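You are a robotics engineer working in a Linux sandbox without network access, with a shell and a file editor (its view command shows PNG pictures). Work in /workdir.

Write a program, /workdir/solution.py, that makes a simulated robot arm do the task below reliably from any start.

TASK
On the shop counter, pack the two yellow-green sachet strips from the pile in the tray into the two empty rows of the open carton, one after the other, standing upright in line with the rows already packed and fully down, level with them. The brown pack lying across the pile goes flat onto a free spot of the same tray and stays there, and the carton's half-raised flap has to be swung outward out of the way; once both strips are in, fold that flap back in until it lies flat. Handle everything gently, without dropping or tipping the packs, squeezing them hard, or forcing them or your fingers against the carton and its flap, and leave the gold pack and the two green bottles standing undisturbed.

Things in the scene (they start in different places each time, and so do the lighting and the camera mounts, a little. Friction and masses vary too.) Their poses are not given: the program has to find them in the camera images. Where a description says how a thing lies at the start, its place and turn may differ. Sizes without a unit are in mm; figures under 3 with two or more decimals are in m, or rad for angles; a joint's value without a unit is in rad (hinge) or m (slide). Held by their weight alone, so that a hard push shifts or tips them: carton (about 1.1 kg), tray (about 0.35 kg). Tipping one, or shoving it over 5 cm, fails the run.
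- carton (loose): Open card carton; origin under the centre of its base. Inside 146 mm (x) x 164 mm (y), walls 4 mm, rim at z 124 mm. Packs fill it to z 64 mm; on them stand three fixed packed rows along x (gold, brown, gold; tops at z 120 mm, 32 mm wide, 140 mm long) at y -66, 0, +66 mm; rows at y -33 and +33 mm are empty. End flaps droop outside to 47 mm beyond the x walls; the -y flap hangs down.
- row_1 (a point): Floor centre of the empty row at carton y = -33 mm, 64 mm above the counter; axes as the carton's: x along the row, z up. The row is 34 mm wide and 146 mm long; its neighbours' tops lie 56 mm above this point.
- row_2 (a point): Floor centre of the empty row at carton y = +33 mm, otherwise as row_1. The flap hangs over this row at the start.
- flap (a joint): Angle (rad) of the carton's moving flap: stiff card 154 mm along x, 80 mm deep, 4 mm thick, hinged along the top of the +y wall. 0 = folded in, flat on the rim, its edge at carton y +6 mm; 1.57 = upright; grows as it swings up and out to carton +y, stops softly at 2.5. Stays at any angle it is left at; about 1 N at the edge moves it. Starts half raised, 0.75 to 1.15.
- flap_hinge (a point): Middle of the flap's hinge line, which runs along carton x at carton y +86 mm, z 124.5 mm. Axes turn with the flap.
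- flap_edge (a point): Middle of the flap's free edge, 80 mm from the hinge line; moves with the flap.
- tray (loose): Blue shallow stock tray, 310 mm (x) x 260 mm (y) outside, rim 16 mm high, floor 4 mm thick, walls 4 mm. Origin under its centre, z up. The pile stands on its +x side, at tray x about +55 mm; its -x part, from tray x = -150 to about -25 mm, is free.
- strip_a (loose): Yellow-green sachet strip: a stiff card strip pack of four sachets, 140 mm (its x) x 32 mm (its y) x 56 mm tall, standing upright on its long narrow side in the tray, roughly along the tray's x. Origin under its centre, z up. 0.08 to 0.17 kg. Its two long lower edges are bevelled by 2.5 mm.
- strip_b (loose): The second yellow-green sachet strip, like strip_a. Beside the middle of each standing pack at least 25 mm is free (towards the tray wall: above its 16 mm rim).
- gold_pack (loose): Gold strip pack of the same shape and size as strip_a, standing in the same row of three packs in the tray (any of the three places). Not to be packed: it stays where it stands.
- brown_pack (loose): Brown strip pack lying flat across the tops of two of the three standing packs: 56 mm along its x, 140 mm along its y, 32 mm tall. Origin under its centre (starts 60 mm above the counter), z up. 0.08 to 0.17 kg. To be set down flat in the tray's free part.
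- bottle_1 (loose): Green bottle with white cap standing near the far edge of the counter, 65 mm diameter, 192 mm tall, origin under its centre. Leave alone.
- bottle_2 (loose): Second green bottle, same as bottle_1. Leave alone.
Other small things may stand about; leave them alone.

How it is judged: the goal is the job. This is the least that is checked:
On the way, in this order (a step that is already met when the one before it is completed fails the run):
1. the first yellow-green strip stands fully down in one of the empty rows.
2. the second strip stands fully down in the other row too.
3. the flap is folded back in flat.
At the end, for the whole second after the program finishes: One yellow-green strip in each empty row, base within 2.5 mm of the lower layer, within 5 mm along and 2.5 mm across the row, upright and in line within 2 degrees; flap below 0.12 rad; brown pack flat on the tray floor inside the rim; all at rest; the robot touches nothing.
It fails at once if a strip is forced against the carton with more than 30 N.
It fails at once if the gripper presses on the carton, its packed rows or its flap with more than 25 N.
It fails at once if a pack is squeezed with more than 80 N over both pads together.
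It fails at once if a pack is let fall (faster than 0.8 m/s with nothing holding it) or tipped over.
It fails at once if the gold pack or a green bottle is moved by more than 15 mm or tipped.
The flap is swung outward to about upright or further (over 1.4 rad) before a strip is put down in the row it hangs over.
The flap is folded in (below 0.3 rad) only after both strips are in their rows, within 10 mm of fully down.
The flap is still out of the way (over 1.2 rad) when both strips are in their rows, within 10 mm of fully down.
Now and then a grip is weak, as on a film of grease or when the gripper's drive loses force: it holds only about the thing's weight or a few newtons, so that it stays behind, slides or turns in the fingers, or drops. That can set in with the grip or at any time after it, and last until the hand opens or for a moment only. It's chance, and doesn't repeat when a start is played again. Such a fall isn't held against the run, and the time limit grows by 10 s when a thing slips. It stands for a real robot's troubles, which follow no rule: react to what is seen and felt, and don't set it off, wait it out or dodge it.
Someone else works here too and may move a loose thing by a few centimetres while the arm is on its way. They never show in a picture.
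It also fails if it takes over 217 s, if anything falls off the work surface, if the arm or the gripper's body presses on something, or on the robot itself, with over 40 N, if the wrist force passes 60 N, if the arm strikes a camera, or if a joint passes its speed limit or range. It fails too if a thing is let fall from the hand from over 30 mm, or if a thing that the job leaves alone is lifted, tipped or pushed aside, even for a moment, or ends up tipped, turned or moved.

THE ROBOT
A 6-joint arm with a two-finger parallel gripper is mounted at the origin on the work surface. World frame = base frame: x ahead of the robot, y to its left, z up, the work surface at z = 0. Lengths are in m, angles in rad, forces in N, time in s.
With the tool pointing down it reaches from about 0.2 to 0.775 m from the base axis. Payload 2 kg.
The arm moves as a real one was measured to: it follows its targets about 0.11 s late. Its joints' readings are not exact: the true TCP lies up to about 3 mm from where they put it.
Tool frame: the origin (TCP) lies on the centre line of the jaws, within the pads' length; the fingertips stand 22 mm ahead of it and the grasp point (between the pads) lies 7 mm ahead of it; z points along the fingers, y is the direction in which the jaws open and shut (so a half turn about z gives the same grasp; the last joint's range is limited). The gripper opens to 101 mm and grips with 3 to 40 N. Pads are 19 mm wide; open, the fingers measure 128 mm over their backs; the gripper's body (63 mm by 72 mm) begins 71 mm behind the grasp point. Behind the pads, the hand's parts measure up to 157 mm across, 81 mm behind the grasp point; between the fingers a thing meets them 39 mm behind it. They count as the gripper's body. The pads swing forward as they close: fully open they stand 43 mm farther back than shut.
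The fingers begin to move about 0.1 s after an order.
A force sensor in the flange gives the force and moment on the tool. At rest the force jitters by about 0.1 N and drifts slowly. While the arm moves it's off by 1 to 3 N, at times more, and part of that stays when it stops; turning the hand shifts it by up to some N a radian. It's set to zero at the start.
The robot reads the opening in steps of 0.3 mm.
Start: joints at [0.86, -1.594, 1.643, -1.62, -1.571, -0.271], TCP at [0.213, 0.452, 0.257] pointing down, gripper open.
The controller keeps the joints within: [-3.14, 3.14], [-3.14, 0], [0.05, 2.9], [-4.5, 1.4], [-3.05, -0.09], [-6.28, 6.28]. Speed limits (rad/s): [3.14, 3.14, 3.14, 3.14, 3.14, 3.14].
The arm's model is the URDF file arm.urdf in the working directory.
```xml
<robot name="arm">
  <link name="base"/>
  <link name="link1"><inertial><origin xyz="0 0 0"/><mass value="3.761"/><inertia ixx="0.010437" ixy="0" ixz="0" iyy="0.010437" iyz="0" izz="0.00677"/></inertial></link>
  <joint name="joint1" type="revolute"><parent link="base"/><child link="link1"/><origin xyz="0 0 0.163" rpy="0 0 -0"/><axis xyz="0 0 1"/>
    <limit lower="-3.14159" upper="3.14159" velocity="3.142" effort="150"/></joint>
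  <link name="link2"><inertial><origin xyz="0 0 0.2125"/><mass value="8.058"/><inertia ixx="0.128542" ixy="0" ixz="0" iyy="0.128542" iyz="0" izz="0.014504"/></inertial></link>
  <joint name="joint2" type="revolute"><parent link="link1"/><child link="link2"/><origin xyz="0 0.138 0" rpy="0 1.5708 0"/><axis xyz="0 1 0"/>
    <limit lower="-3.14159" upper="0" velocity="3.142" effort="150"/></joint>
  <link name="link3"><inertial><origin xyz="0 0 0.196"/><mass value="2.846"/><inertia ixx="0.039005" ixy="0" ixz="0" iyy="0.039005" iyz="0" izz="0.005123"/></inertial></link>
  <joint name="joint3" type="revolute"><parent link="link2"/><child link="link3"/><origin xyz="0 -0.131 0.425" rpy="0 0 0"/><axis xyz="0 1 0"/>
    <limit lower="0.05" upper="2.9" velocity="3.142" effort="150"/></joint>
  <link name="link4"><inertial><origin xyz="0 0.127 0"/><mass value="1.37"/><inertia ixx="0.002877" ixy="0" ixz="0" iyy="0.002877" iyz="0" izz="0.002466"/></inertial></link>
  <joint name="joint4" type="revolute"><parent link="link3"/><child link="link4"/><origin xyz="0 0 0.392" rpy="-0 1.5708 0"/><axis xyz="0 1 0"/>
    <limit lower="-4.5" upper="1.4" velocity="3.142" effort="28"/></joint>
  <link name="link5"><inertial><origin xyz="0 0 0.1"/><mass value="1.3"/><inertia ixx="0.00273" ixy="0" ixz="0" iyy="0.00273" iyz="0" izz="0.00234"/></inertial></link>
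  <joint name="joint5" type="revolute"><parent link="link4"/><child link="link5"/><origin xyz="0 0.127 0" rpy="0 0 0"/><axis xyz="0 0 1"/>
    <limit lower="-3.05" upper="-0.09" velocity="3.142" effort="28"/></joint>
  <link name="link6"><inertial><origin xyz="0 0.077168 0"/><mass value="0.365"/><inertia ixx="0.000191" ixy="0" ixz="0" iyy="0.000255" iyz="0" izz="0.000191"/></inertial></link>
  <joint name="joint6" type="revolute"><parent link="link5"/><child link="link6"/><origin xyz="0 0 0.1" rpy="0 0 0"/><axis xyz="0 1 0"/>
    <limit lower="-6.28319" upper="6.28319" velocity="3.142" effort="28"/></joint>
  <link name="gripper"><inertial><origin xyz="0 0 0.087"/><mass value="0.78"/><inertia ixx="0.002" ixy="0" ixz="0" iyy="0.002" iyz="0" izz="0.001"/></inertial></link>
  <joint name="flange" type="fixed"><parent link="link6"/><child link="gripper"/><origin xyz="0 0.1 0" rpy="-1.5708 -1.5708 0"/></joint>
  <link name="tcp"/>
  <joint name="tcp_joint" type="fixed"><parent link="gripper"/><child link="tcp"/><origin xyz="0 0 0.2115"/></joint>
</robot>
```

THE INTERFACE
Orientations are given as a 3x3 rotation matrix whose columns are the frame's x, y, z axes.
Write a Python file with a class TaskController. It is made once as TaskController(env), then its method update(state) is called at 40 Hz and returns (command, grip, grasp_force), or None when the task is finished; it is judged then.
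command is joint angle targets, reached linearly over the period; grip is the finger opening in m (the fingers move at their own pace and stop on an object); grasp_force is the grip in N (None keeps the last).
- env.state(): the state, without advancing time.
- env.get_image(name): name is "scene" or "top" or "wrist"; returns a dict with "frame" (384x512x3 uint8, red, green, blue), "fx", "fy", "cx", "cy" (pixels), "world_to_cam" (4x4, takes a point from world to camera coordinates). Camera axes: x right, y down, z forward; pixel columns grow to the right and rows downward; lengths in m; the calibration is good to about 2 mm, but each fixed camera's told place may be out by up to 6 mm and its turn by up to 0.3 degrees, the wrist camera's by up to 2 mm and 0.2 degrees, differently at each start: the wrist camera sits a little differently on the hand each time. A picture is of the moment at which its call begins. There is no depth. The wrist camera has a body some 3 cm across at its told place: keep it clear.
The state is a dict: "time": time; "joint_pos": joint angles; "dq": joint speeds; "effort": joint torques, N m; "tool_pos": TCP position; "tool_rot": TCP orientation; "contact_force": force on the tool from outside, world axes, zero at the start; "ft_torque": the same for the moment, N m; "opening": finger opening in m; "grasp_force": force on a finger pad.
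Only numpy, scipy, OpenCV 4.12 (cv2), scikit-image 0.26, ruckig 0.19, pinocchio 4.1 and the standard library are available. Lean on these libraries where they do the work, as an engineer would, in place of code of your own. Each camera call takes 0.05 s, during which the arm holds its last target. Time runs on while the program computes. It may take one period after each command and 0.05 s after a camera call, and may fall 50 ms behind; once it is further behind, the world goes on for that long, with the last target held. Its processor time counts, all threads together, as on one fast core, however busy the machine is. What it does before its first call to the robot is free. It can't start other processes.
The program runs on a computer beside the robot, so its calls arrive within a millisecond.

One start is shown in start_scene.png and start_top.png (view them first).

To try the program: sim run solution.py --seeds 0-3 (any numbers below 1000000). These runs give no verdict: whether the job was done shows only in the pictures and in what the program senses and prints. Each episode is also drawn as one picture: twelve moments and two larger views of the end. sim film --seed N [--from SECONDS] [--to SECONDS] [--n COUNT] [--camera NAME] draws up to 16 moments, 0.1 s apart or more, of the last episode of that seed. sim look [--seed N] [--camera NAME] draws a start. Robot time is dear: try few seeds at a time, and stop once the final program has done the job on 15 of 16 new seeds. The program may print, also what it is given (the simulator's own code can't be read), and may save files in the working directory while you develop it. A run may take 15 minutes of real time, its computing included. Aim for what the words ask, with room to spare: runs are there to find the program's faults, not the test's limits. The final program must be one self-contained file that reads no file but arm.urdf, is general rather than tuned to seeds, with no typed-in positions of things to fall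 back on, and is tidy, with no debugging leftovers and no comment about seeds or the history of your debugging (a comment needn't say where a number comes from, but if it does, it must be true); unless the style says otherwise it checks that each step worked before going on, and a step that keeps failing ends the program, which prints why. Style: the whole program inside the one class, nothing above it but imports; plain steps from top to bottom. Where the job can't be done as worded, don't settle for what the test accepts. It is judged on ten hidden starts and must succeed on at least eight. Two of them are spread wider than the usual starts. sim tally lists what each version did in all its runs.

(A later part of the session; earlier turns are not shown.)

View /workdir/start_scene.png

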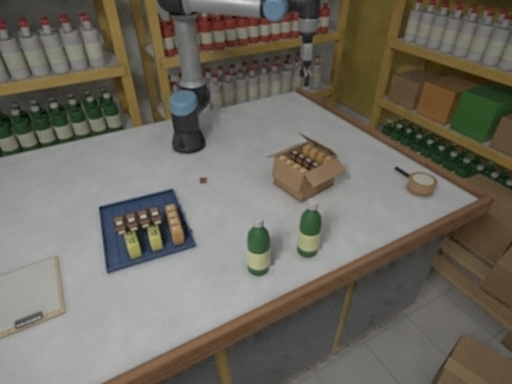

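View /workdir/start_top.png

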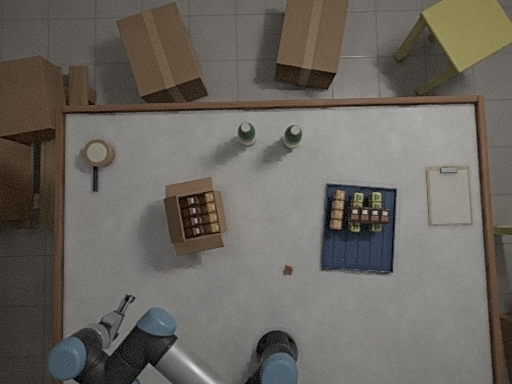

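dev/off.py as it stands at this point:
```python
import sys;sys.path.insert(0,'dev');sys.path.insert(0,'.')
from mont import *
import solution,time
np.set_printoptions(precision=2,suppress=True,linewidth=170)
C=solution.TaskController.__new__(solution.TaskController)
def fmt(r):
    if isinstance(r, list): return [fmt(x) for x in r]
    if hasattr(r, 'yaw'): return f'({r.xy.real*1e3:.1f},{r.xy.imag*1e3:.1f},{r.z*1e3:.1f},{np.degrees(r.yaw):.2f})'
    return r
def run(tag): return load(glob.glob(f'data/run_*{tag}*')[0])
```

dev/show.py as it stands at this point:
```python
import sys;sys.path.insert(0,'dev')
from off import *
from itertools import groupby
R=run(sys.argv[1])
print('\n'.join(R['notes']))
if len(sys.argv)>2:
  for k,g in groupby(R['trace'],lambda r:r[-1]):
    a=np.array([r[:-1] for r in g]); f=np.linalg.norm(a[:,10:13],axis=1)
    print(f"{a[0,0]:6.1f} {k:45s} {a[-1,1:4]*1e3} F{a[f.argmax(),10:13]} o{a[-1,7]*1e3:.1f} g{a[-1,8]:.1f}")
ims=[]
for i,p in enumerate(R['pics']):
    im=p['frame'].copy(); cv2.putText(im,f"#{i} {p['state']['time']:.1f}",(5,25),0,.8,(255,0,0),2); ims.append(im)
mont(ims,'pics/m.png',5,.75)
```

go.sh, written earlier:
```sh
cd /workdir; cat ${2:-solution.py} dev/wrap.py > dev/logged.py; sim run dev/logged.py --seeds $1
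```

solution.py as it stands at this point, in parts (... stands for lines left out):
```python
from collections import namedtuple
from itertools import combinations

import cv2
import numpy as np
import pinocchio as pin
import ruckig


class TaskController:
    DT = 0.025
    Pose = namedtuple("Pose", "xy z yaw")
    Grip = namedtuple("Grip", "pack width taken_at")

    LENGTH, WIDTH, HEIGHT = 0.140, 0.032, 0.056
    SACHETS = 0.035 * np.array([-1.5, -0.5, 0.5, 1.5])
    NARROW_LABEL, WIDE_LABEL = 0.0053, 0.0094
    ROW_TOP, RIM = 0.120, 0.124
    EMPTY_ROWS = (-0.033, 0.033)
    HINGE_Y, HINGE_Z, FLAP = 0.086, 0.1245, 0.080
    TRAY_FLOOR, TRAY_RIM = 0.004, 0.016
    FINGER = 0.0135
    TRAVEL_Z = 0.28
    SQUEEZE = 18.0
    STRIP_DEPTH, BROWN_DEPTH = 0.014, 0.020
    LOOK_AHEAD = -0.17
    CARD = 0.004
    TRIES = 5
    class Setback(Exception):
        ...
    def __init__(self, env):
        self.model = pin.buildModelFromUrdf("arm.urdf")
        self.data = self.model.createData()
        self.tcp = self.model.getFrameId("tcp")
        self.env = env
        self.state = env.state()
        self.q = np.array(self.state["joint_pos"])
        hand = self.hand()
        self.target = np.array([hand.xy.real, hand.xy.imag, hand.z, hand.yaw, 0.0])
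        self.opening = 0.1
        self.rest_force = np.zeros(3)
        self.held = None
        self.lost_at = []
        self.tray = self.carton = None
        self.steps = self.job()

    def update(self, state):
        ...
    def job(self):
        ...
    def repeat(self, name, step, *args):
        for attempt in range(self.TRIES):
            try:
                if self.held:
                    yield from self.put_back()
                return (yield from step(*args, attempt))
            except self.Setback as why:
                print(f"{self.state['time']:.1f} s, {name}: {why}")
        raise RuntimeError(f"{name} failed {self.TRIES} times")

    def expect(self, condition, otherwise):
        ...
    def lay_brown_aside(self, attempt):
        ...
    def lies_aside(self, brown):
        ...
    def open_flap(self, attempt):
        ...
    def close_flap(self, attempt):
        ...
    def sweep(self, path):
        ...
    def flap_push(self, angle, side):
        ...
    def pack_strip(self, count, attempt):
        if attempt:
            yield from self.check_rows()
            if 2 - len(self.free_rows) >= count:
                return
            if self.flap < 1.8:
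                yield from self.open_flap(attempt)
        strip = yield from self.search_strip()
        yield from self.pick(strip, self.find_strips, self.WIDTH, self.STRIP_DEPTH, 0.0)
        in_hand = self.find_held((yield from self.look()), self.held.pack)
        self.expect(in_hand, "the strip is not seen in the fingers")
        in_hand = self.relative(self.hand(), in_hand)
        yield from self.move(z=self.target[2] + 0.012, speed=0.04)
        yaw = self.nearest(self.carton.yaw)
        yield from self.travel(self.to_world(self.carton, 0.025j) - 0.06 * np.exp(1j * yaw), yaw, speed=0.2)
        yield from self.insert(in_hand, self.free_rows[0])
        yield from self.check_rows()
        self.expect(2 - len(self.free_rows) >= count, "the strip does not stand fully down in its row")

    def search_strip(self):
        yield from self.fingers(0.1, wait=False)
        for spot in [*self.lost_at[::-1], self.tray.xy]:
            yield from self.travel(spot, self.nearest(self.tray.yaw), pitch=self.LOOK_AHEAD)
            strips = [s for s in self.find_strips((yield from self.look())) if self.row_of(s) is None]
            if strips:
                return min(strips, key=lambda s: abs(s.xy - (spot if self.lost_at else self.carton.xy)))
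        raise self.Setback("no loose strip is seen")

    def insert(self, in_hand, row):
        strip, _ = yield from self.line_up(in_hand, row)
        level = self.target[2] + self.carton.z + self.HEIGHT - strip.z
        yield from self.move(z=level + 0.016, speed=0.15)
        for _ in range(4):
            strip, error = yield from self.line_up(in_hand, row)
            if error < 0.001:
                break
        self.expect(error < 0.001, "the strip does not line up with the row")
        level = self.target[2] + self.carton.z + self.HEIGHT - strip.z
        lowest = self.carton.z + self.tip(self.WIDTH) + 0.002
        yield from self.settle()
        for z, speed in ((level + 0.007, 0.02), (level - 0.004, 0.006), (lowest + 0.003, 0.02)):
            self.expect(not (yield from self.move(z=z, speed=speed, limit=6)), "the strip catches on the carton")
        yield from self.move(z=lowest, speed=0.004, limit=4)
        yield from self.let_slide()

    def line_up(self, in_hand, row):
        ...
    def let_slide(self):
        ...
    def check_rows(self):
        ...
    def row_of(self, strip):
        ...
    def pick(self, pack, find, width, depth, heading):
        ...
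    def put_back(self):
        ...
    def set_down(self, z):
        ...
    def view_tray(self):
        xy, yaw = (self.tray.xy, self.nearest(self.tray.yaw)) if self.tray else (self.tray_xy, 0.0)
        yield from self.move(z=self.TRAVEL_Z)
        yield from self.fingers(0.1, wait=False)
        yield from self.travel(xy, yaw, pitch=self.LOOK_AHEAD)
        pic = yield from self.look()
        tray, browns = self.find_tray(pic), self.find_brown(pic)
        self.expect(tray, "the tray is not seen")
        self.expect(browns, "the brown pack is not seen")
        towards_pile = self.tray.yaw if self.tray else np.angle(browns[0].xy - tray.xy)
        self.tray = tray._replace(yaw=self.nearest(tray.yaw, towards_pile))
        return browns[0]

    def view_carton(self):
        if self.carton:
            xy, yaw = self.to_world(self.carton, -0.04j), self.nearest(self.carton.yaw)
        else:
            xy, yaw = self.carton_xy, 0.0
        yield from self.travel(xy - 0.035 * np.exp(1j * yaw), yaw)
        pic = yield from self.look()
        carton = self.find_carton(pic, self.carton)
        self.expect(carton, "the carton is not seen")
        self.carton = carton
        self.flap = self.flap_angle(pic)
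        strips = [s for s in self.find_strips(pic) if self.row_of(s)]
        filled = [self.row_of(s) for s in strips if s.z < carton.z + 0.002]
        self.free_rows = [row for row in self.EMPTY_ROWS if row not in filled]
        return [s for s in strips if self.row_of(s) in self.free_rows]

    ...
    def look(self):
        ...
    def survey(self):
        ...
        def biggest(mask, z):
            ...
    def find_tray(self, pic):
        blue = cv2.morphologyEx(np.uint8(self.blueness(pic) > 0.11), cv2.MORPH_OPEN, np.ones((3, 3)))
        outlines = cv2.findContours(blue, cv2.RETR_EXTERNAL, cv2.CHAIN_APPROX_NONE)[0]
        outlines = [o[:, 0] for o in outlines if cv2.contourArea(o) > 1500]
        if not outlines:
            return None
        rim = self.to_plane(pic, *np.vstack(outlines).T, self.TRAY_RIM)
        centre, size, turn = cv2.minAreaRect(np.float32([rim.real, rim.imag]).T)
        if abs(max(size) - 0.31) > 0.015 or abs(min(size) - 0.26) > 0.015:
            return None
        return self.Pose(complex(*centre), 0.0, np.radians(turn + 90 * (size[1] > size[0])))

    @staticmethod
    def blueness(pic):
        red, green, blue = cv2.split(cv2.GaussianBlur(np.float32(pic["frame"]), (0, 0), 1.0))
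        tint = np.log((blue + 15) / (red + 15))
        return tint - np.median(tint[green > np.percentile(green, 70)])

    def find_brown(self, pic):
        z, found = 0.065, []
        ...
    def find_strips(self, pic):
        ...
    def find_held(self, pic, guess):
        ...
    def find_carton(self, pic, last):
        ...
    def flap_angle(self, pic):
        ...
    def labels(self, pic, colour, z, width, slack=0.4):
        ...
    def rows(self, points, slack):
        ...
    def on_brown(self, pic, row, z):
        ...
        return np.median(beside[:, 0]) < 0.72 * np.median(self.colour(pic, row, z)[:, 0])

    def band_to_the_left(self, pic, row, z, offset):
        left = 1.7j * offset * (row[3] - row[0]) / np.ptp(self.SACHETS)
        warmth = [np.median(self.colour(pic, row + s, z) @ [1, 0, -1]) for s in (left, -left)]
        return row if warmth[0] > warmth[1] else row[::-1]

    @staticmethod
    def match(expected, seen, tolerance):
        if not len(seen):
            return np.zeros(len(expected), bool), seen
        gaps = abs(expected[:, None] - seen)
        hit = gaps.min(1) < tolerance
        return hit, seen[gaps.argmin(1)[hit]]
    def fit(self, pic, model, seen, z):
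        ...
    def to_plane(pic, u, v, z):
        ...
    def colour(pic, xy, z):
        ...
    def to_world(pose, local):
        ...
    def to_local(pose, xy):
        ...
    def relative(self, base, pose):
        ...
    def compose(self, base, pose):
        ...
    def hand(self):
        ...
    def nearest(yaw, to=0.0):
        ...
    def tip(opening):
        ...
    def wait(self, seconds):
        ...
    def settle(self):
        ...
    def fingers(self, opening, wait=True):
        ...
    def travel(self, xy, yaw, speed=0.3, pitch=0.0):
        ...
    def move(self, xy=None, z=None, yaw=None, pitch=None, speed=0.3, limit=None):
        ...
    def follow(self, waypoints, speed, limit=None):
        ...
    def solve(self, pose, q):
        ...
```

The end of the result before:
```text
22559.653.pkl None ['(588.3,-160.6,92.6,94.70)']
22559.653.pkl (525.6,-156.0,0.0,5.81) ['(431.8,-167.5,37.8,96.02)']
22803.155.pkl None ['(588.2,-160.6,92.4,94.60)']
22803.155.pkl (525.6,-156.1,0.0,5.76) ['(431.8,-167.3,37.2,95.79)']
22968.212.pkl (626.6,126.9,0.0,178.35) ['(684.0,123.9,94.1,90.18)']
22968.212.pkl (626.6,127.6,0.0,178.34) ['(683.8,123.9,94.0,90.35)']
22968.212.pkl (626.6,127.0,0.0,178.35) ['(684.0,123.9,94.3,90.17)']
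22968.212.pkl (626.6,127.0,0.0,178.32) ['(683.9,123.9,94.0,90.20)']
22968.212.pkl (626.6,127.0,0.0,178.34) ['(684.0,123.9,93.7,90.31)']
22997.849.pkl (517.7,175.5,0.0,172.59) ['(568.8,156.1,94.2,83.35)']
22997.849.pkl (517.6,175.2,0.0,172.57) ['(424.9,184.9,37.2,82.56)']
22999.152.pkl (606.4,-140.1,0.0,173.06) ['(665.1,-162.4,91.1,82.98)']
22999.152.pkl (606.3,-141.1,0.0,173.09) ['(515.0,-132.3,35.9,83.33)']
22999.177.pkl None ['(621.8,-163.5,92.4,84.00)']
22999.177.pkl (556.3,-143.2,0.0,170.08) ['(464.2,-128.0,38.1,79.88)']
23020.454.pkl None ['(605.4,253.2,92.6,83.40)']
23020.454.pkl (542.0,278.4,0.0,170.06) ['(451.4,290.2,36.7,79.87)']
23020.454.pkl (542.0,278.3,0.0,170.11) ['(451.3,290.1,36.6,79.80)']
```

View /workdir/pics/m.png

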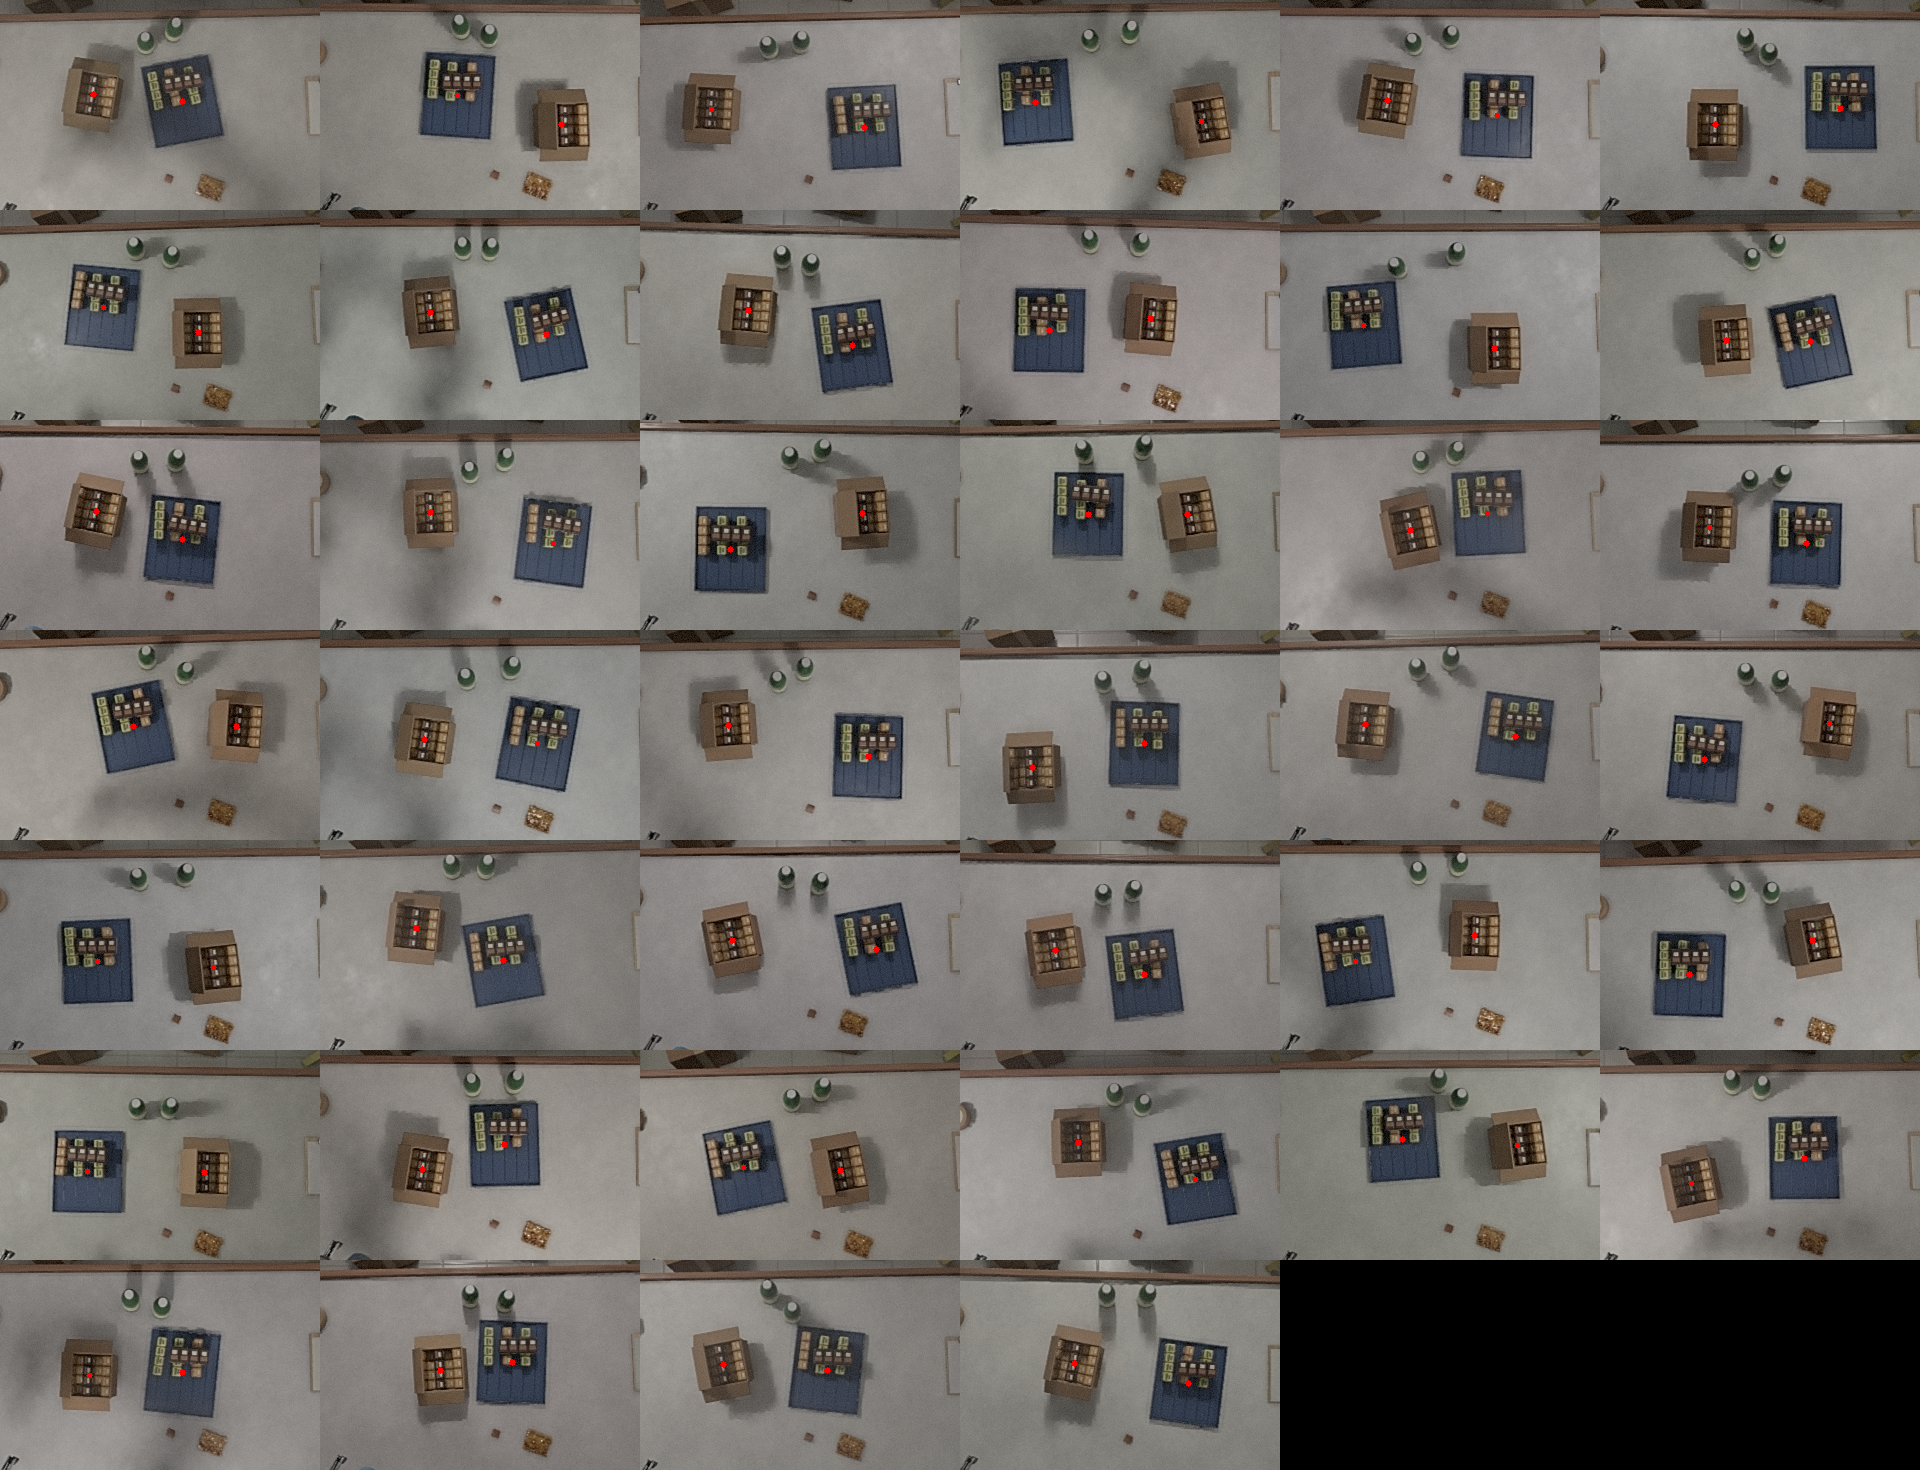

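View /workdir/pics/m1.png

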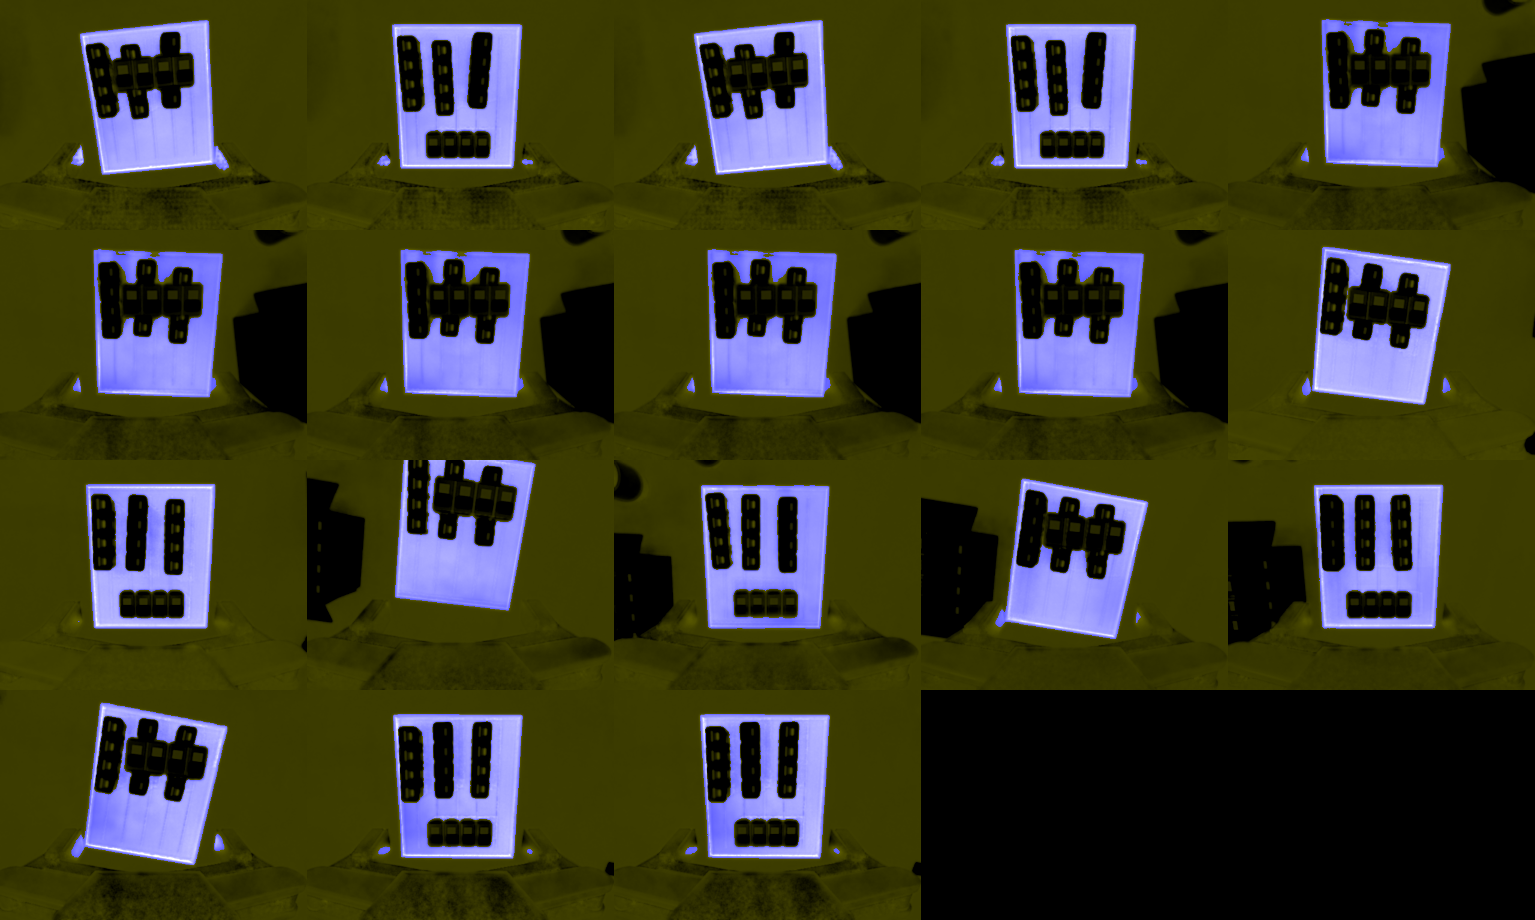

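```bash
cd /workdir; python - <<'E'
s=open('solution.py').read()
a=s.index("        if abs(max(size) - 0.31)"); b=s.index("    @staticmethod\n    def blueness")
s=s[:a]+'''
        def off_rim(pose):
            local = (rim - complex(*pose[:2])) * np.exp(-1j * pose[2])
            return np.maximum(abs(local.real) - 0.155, abs(local.imag) - 0.130)

        best = min((least_squares(off_rim, [*centre, np.radians(t)], loss="cauchy", f_scale=0.003)
                    for t in (turn, turn + 90)), key=lambda fit: fit.cost)
        return self.Pose(complex(*best.x[:2]), 0.0, best.x[2]) if np.mean(abs(best.fun) < 0.005) > 0.5 else None

'''+s[b:]
s=s.replace("centre, size, turn = cv2.minAreaRect","centre, _, turn = cv2.minAreaRect").replace("import ruckig\n","import ruckig\nfrom scipy.optimize import least_squares\n")
s=s.replace("""            try:
                if self.held:""","""            self.sidestep = self.SIDESTEPS[attempt]
            try:
                if self.held:""").replace("    TRIES = 5\n","    SIDESTEPS = (0, -0.015 - 0.01j, -0.03 - 0.03j, 0.02, -0.02 + 0.02j)\n    TRIES = len(SIDESTEPS)\n")
s=s.replace("self.travel(xy, yaw, pitch=self.LOOK_AHEAD)","self.travel(xy + self.sidestep, yaw, pitch=self.LOOK_AHEAD)")
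s=s.replace("self.travel(xy - 0.035 *","self.travel(xy + self.sidestep - 0.035 *").replace("self.travel(spot, self.nearest","self.travel(spot + self.sidestep, self.nearest")
s=s.replace("        self.lost_at = []\n","        self.lost_at = []\n        self.sidestep = 0\n")
open('solution.py','w').write(s)
E
python - <<'E'
import sys;sys.path.insert(0,'dev')
from off import *
for f in sorted(glob.glob('data/run*')):
    for p in load(f)['pics']:
        if 'view_tray' in p['where']: print(f[-13:],fmt(C.find_tray(p)))
E
sh dev/go.sh 1-4 | grep -v drawn
```

```text
22559.653.pkl (525.5,-156.4,0.0,5.82)
22559.653.pkl (525.6,-156.2,0.0,5.77)
22803.155.pkl (525.5,-156.4,0.0,5.83)
22803.155.pkl (525.6,-156.2,0.0,5.76)
22968.212.pkl (626.6,132.9,0.0,178.50)
22968.212.pkl (626.3,132.6,0.0,178.45)
22968.212.pkl (626.6,132.9,0.0,178.48)
22968.212.pkl (626.3,132.6,0.0,178.46)
22968.212.pkl (626.3,132.6,0.0,178.46)
22997.849.pkl (517.8,175.4,0.0,172.55)
22997.849.pkl (517.6,175.2,0.0,172.53)
22999.152.pkl None
22999.152.pkl (606.2,-141.1,0.0,173.09)
22999.177.pkl (556.6,-143.1,0.0,170.08)
22999.177.pkl (556.3,-143.3,0.0,170.05)
23020.454.pkl (542.4,279.1,0.0,169.95)
23020.454.pkl (542.1,278.4,0.0,169.95)
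23020.454.pkl (542.1,278.4,0.0,169.95)
seed 1: ran (94.6 s, 0.8 s of it while the program computed)
  peaks (forces smoothed over 0.04 s; joint_speed as a share of its limit): {'wrist_N': 4.64, 'joint_speed': 0.53}
  printed:
    Done at 93.2 s
    log 23458.477
seed 2: ran (93.81 s, 0.41 s of it while the program computed)
  peaks (forces smoothed over 0.04 s; joint_speed as a share of its limit): {'wrist_N': 4.57, 'joint_speed': 0.52}; upsets: ['carton was moved 19 mm at 24.7 s']
  printed:
    Done at 92.4 s
    log 23454.209
seed 3: ran (96.82 s, 0.47 s of it while the program computed)
  peaks (forces smoothed over 0.04 s; joint_speed as a share of its limit): {'wrist_N': 5.09, 'joint_speed': 0.53}; upsets: ['carton was moved 25 mm at 21.2 s']
  printed:
    Done at 95.4 s
    log 23460.598
seed 4: ran (94.78 s, 0.46 s of it while the program computed)
  peaks (forces smoothed over 0.04 s; joint_speed as a share of its limit): {'wrist_N': 4.7, 'joint_speed': 0.52}
  printed:
    Done at 93.4 s
    log 23457.882
4 run
```

```bash
cd /workdir; python dev/show.py 23454.209 1 | grep -v -e settle ; python - <<'E'
import sys;sys.path.insert(0,'dev')
from off import *
R=run('23454.209'); T=np.array([r[:-1] for r in R['trace'] if 'let_slide' in r[-1]])
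T=T[T[:,0]<T[0,0]+8][::2];print(np.array([T[:,0],T[:,12],T[:,7]*1e3,T[:,8],T[:,9]*1e3]).T[12:])
E
```

View /workdir/pics/m.png

```text
4.0 #1 find_tray (556.6,-143.2,0.0,170.08)
4.0 #1 find_brown ['(621.9,-163.5,92.7,84.01)']
7.1 #2 find_brown ['(622.1,-163.6,93.2,84.00)']
20.9 #3 find_tray (556.2,-143.3,0.0,170.08)
20.9 #3 find_brown ['(463.3,-128.2,37.2,79.98)']
22.7 #4 find_carton (557.6,115.8,120.7,-9.06)
22.7 #4 flap_angle 1.01
22.7 #4 find_strips []
29.9 #5 find_carton (574.0,107.1,120.1,-9.05)
29.9 #5 flap_angle 2.07
29.9 #5 find_strips []
31.6 #6 find_strips ['(617.9,-128.3,60.5,-10.35)', '(605.7,-197.6,61.2,-6.69)']
33.9 #7 find_strips ['(619.1,-128.5,61.5,-10.35)']
38.0 #8 find_held (619.6,-128.6,62.3,-10.36) in hand (0.4,0.0,-4.0,-0.01)
42.0 #9 find_held (519.2,141.1,276.2,-9.00) in hand (0.6,-0.0,-3.7,0.05)
42.0 #9 find_carton (574.4,106.7,120.5,-8.86)
44.2 #10 find_held (569.4,74.1,192.5,-8.87) in hand (0.6,-0.0,-3.7,0.04)
44.2 #10 find_carton (574.5,106.7,120.8,-8.81)
54.9 #11 find_carton (573.8,107.1,120.3,-9.02)
54.9 #11 flap_angle 2.07
54.9 #11 find_strips ['(568.2,74.1,120.6,-8.99)']
56.5 #12 find_strips ['(566.6,75.1,119.5,-9.06)', '(605.8,-197.6,60.8,-6.75)']
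58.9 #13 find_strips ['(606.4,-197.7,61.6,-6.68)']
62.9 #14 find_held (606.9,-197.8,62.2,-6.64) in hand (0.4,-0.0,-4.1,0.04)
67.3 #15 find_held (518.9,141.1,276.0,-8.90) in hand (0.5,-0.0,-3.9,0.12)
67.3 #15 find_carton (574.4,106.6,120.4,-8.80)
69.4 #16 find_held (579.6,139.2,192.6,-8.89) in hand (0.6,0.0,-3.7,0.02)
69.4 #16 find_carton (575.0,106.5,121.0,-9.06)
80.2 #17 find_carton (573.9,107.0,120.6,-9.01)
80.2 #17 flap_angle 2.06
80.2 #17 find_strips ['(578.5,139.5,120.3,-9.19)', '(568.2,74.1,120.4,-8.85)']
81.3 #18 find_carton (573.9,107.2,120.1,-9.00)
81.3 #18 flap_angle 2.07
81.3 #18 find_strips ['(578.4,139.7,120.1,-9.23)', '(568.1,74.1,120.6,-8.98)']
92.4 #19 find_carton (573.9,107.1,120.1,-9.06)
92.4 #19 flap_angle 0.01
92.4 #19 find_strips ['(568.2,74.1,120.7,-8.92)']
   0.0 lay_brown_aside/view_tray/move/follow         [212.94 452.51 277.27] F[ 0.06  0.04 -1.17] o100.2 g0.0
   0.7 lay_brown_aside/view_tray/travel/move/follow  [ 563.45 -140.69  279.85] F[-2.29 -0.64 -1.02] o100.2 g0.0
   4.0 lay_brown_aside/pick/move/follow              [ 621.64 -163.4   126.24] F[ 2.07  0.66 -1.6 ] o69.9 g0.0
   7.1 lay_brown_aside/pick/move/follow              [ 621.88 -163.46  124.16] F[-0.19  0.06  0.17] o69.9 g0.0
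   7.6 lay_brown_aside/pick/move/follow              [ 622.06 -163.65   86.48] F[-0.72 -0.5  -0.09] o69.9 g0.0
  10.0 lay_brown_aside/pick                          [ 622.07 -163.6    85.46] F[-0.02 -0.26 -0.51] o58.0 g0.0
  10.6 lay_brown_aside/pick/fingers/wait             [ 622.18 -163.67   85.67] F[-0.33  0.27  3.23] o55.5 g18.4
  10.9 lay_brown_aside/move/follow                   [ 466.6  -127.53   97.42] F[ 1.35 -0.1  -2.08] o55.5 g19.1
  13.3 lay_brown_aside/set_down/move/follow          [ 463.98 -126.93   29.03] F[-1.23  0.72  5.1 ] o55.5 g19.6
  16.8 lay_brown_aside/set_down/fingers/wait         [ 464.02 -126.95   29.25] F[-1.58  0.9   6.6 ] o68.0 g0.0
  17.1 lay_brown_aside/set_down/move/follow          [ 464.21 -127.07   57.02] F[ 0.28 -0.02  1.97] o68.0 g0.0
  17.7 lay_brown_aside/view_tray/move/follow         [ 464.23 -127.11  277.11] F[-0.28 -0.19  2.36] o68.0 g0.0
  18.9 lay_brown_aside/view_tray/travel/move/follow  [ 555.73 -142.93  279.95] F[-1.93 -1.8   1.34] o99.8 g0.0
  20.9 open_flap/view_carton/travel/move/follow      [529.45 111.33 280.06] F[ 1.4  -1.85  1.06] o-0.0 g0.0
  22.7 open_flap/sweep/travel/move/follow            [557.52 128.46 279.91] F[-1.43  0.26 -0.21] o-0.0 g0.0
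  23.7 open_flap/sweep/follow                        [573.34 214.75 204.65] F[ 0.53 -1.58 -1.68] o-0.0 g0.4
  27.4 open_flap/follow                              [572.08 206.67 207.97] F[ 0.22 -0.7  -0.94] o-0.0 g0.0
  27.8 open_flap/view_carton/travel/move/follow      [517.97  84.41 280.14] F[ 1.66  1.77 -0.28] o-0.0 g0.0
  29.9 pack_strip/search_strip/travel/move/follow    [ 555.63 -140.86  279.87] F[-0.72  1.38  0.17] o99.8 g0.0
  31.6 pack_strip/pick/move/follow                   [ 617.75 -128.2   103.1 ] F[-1.78 -0.74 -0.44] o45.9 g0.0
  33.9 pack_strip/pick/move/follow                   [ 618.44 -128.41  100.93] F[ 0.05 -0.33  0.02] o45.9 g0.0
  34.5 pack_strip/pick/move/follow                   [ 619.03 -128.52   67.19] F[ 0.03  0.2  -0.9 ] o45.9 g0.0
  36.7 pack_strip/pick                               [ 619.02 -128.48   66.1 ] F[0.4  0.26 0.02] o34.0 g0.0
  37.2 pack_strip/pick/fingers/wait                  [ 619.14 -128.55   66.31] F[-0.26 -0.2   2.57] o31.2 g17.2
  38.0 pack_strip/move/follow                        [ 619.04 -128.53   76.22] F[ 0.12  0.13 -4.  ] o31.2 g16.9
  38.5 pack_strip/travel/move/follow                 [519.79 138.31 279.98] F[ 0.12  0.6  -5.56] o31.2 g16.9
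  42.0 pack_strip/insert/line_up/move/follow         [567.42  75.99 279.82] F[-0.24  1.34 -0.19] o31.2 g16.9
  43.0 pack_strip/insert/move/follow                 [568.6   74.19 198.34] F[ 1.1   1.49 -0.01] o31.2 g16.9
  44.2 pack_strip/insert/line_up/move/follow         [568.77  74.2  196.17] F[ 0.01  0.21 -0.11] o31.2 g16.9
  44.8 pack_strip/insert/move/follow                 [568.81  74.24 141.61] F[0.5  0.18 0.47] o31.2 g16.9
  49.8 pack_strip/insert/let_slide                   [568.84  74.22 141.33] F[0.31 0.61 0.23] o31.8 g0.3
  52.6 pack_strip/insert/let_slide/fingers/wait      [568.86  74.23 141.38] F[0.08 0.52 1.34] o39.9 g0.0
  52.9 pack_strip/check_rows/view_carton/travel/move/follow [536.87  72.75 280.15] F[0.08 0.91 2.1 ] o39.9 g0.0
  54.9 pack_strip/search_strip/travel/move/follow    [ 555.79 -140.25  279.89] F[-1.08  1.91  0.8 ] o99.8 g0.0
  56.5 pack_strip/pick/move/follow                   [ 605.59 -197.49  103.32] F[-0.14 -1.84  1.68] o45.9 g0.0
  58.9 pack_strip/pick/move/follow                   [ 606.03 -197.54  101.12] F[-0.22 -0.14 -0.18] o45.9 g0.0
  59.5 pack_strip/pick/move/follow                   [ 606.41 -197.68   67.31] F[ 0.45 -0.78  0.14] o45.9 g0.0
  61.7 pack_strip/pick                               [ 606.4  -197.66   66.17] F[ 0.22 -0.39 -0.49] o34.0 g0.0
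  62.2 pack_strip/pick/fingers/wait                  [ 606.49 -197.73   66.36] F[-0.58 -0.31  2.52] o31.2 g17.1
  62.9 pack_strip/move/follow                        [ 606.38 -197.63   76.25] F[ 0.    0.12 -4.19] o31.2 g16.8
  63.5 pack_strip/travel/move/follow                 [519.1  138.75 279.96] F[ 0.49 -0.1  -4.91] o31.2 g16.8
  67.3 pack_strip/insert/line_up/move/follow         [575.72 139.38 279.69] F[-0.98 -0.34 -0.65] o31.2 g16.8
  68.1 pack_strip/insert/move/follow                 [578.8  139.31 198.38] F[-0.32  0.94  0.93] o31.2 g16.8
  69.4 pack_strip/insert/line_up/move/follow         [579.18 139.3  196.29] F[ 0.09  0.11 -0.24] o31.2 g16.8
  70.0 pack_strip/insert/move/follow                 [579.56 139.22 141.78] F[ 0.24 -0.01  1.16] o31.2 g16.8
  75.0 pack_strip/insert/let_slide                   [579.57 139.21 141.46] F[0.06 0.08 1.04] o31.8 g0.3
  77.8 pack_strip/insert/let_slide/fingers/wait      [579.67 139.2  141.61] F[0.11 0.29 1.72] o39.9 g0.0
  78.1 pack_strip/check_rows/view_carton/travel/move/follow [535.65  74.56 280.17] F[ 0.68 -0.43  2.78] o39.9 g0.0
  80.2 close_flap/fingers/wait                       [534.15  72.53 280.03] F[0.15 0.   0.25] o0.0 g0.0
  80.8 close_flap/view_carton/travel/move/follow     [533.68  72.77 279.96] F[ 0.12 -0.29 -0.01] o-0.0 g0.0
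  81.3 close_flap/sweep/travel/move/follow           [597.97 262.45 279.93] F[-0.57 -1.59 -0.6 ] o-0.0 g0.0
  83.0 close_flap/sweep/follow                       [579.69 143.51 160.04] F[-0.3   3.8   2.86] o0.0 g0.4
  88.3 close_flap/move/follow                        [579.67 143.08 151.03] F[-1.62 -0.31  2.76] o0.0 g1.9
  90.3 close_flap/view_carton/travel/move/follow     [534.86  75.73 280.18] F[-2.09 -0.49  3.77] o-0.0 g0.0
  92.4                                               [533.08  73.2  280.02] F[0.   0.12 0.05] o-0.0 g0.0
[[50.42 -0.01 31.51  9.34 31.44]
 [50.48  0.03 31.51  8.84 31.47]
 [50.52  0.02 31.82  8.35 31.51]
 [50.58  0.21 31.82  7.85 31.54]
 [50.62  0.11 31.82  7.36 31.58]
 [50.67 -0.12 31.82  6.86 31.61]
 [50.73  0.23 31.82  6.36 31.65]
 [50.77  0.15 31.82  5.87 31.68]
 [50.83  0.07 31.82  5.37 31.72]
 [50.88  0.15 31.82  4.87 31.75]
 [50.92  0.17 31.82  4.37 31.79]
 [50.98  0.06 31.82  3.88 31.82]
 [51.02  0.21 31.82  3.38 31.86]
 [51.08  0.09 31.82  2.88 31.89]
 [51.12  0.19 31.82  2.38 31.9 ]
 [51.17  0.02 31.82  1.89 31.9 ]
 [51.23  0.1  31.82  1.61 31.9 ]
 [51.27  0.16 31.82  1.57 31.9 ]
 [51.33  0.17 31.82  1.53 31.91]
 [51.38  0.17 31.82  1.48 31.91]
 [51.42  0.13 31.82  1.44 31.91]
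 [51.48  0.21 31.82  1.4  31.92]
 [51.52  0.21 31.82  1.36 31.92]
 [51.58  0.11 31.82  1.32 31.92]
 [51.62  0.05 31.82  1.28 31.93]
 [51.67  0.19 31.82  1.23 31.93]
 [51.73  0.31 31.82  1.19 31.93]
 [51.77  0.25 31.82  1.15 31.93]
 [51.83  0.03 31.82  1.11 31.94]
 [51.88  0.14 31.82  1.07 31.94]
 [51.92  0.05 31.82  1.03 31.94]
 [51.98 -0.   31.82  0.99 31.95]
 [52.02  0.04 31.82  0.95 31.95]
 [52.08 -0.05 31.82  0.91 31.95]
 [52.12  0.21 31.82  0.87 31.96]
 [52.17  0.18 31.82  0.83 31.96]
 [52.23  0.13 31.82  0.79 31.96]
 [52.27 -0.12 31.82  0.75 31.96]
 [52.33  0.11 31.82  0.71 31.97]
 [52.38  0.31 31.82  0.67 31.97]
 [52.42  0.11 31.82  0.63 31.97]
 [52.48  0.1  31.82  0.6  31.98]
 [52.52  0.34 31.82  0.46 31.98]
 [52.58  0.31 31.82  0.35 31.98]
 [52.62  1.09 31.82  0.   40.  ]
 [52.67  1.16 31.82  0.   40.  ]
 [52.73  1.3  34.01  0.   40.  ]
 [52.77  1.32 39.31  0.   40.  ]
 [52.83  1.29 39.94  0.   40.  ]
 [52.88  1.35 39.94  0.   40.  ]]
```

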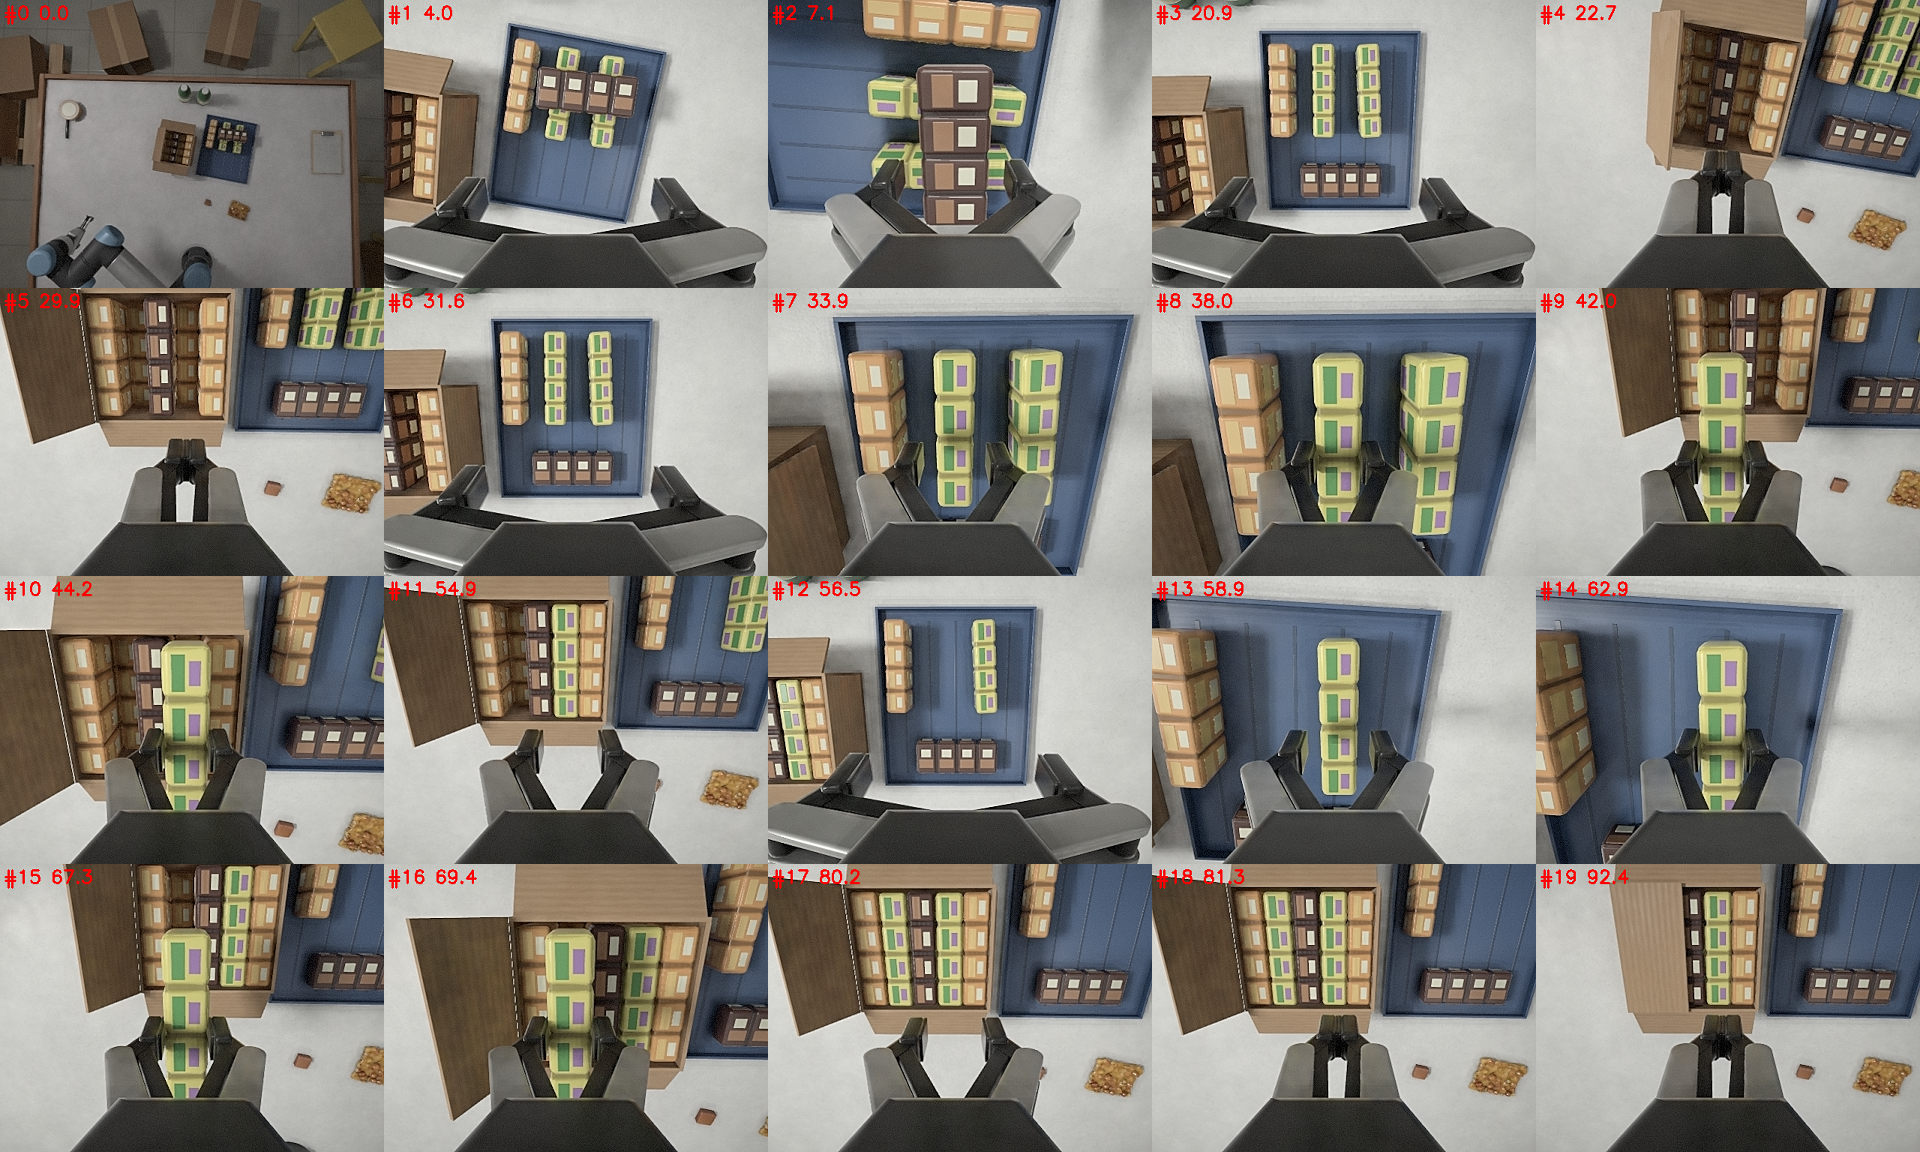

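```bash
cd /workdir; python - <<'E'
s=open('solution.py').read()
a=s.index("        yaw = self.nearest(self.carton.yaw)\n        yield from self.travel(self.to_world(self.carton, 0.025j)"); b=s.index("        yield from self.check_rows()\n        self.expect(2 -")
s=s[:a]+"        yield from self.insert(in_hand, self.free_rows[0])\n"+s[b:]
s=s.replace('''        strip, _ = yield from self.line_up(in_hand, row)
        level = self.target[2] + self.carton.z + self.HEIGHT - strip.z
        yield from self.move(z=level + 0.016, speed=0.15)
''','''        yield from self.travel(self.to_world(self.carton, 1j * row), self.nearest(self.carton.yaw), speed=0.22)
        yield from self.move(z=self.carton.z + self.HEIGHT - in_hand.z + 0.018, speed=0.15)
''')
open('solution.py','w').write(s)
E
sh dev/go.sh 5-12 | grep -v drawn
```

```text
seed 5: ran (97.15 s, 0.35 s of it while the program computed)
  peaks (forces smoothed over 0.04 s; joint_speed as a share of its limit): {'wrist_N': 4.46, 'joint_speed': 0.54}
  printed:
    Done at 95.7 s
    log 23674.341
seed 6: ran (94.24 s, 0.42 s of it while the program computed)
  peaks (forces smoothed over 0.04 s; joint_speed as a share of its limit): {'wrist_N': 5.08, 'joint_speed': 0.52}
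  printed:
    Done at 92.8 s
    log 23676.308
seed 7: ran (95.84 s, 0.69 s of it while the program computed)
  peaks (forces smoothed over 0.04 s; joint_speed as a share of its limit): {'wrist_N': 4.48, 'joint_speed': 0.54}
  printed:
    Done at 94.4 s
    log 23675.148
seed 8: ran (103.12 s, 0.84 s of it while the program computed)
  peaks (forces smoothed over 0.04 s; joint_speed as a share of its limit): {'wrist_N': 9.69, 'joint_speed': 0.52}; upsets: ['carton was moved 16 mm at 26.0 s']
  printed:
    27.5 s, opening the flap: it resists
    Done at 101.6 s
    log 23692.274
seed 9: ran (93.47 s, 0.37 s of it while the program computed)
  peaks (forces smoothed over 0.04 s; joint_speed as a share of its limit): {'wrist_N': 5.19, 'joint_speed': 0.53}; upsets: ['carton was moved 22 mm at 24.3 s']
  printed:
    Done at 92.1 s
    log 23843.899
seed 10: ran (93.47 s, 0.19 s of it while the program computed)
  peaks (forces smoothed over 0.04 s; joint_speed as a share of its limit): {'wrist_N': 5.3, 'joint_speed': 0.52}
  printed:
    Done at 92.1 s
    log 23838.655
seed 11: ran (110.28 s, 0.18 s of it while the program computed)
  peaks (forces smoothed over 0.04 s; joint_speed as a share of its limit): {'wrist_N': 5.04, 'joint_speed': 0.53}
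  printed:
    67.1 s, packing the second strip: the pack slipped out of the fingers
    Done at 108.9 s
    log 23891.726
seed 12: ran (92.32 s, 0.62 s of it while the program computed)
  peaks (forces smoothed over 0.04 s; joint_speed as a share of its limit): {'wrist_N': 4.92, 'joint_speed': 0.53}
  printed:
    Done at 90.9 s
    log 23854.942
8 run
```

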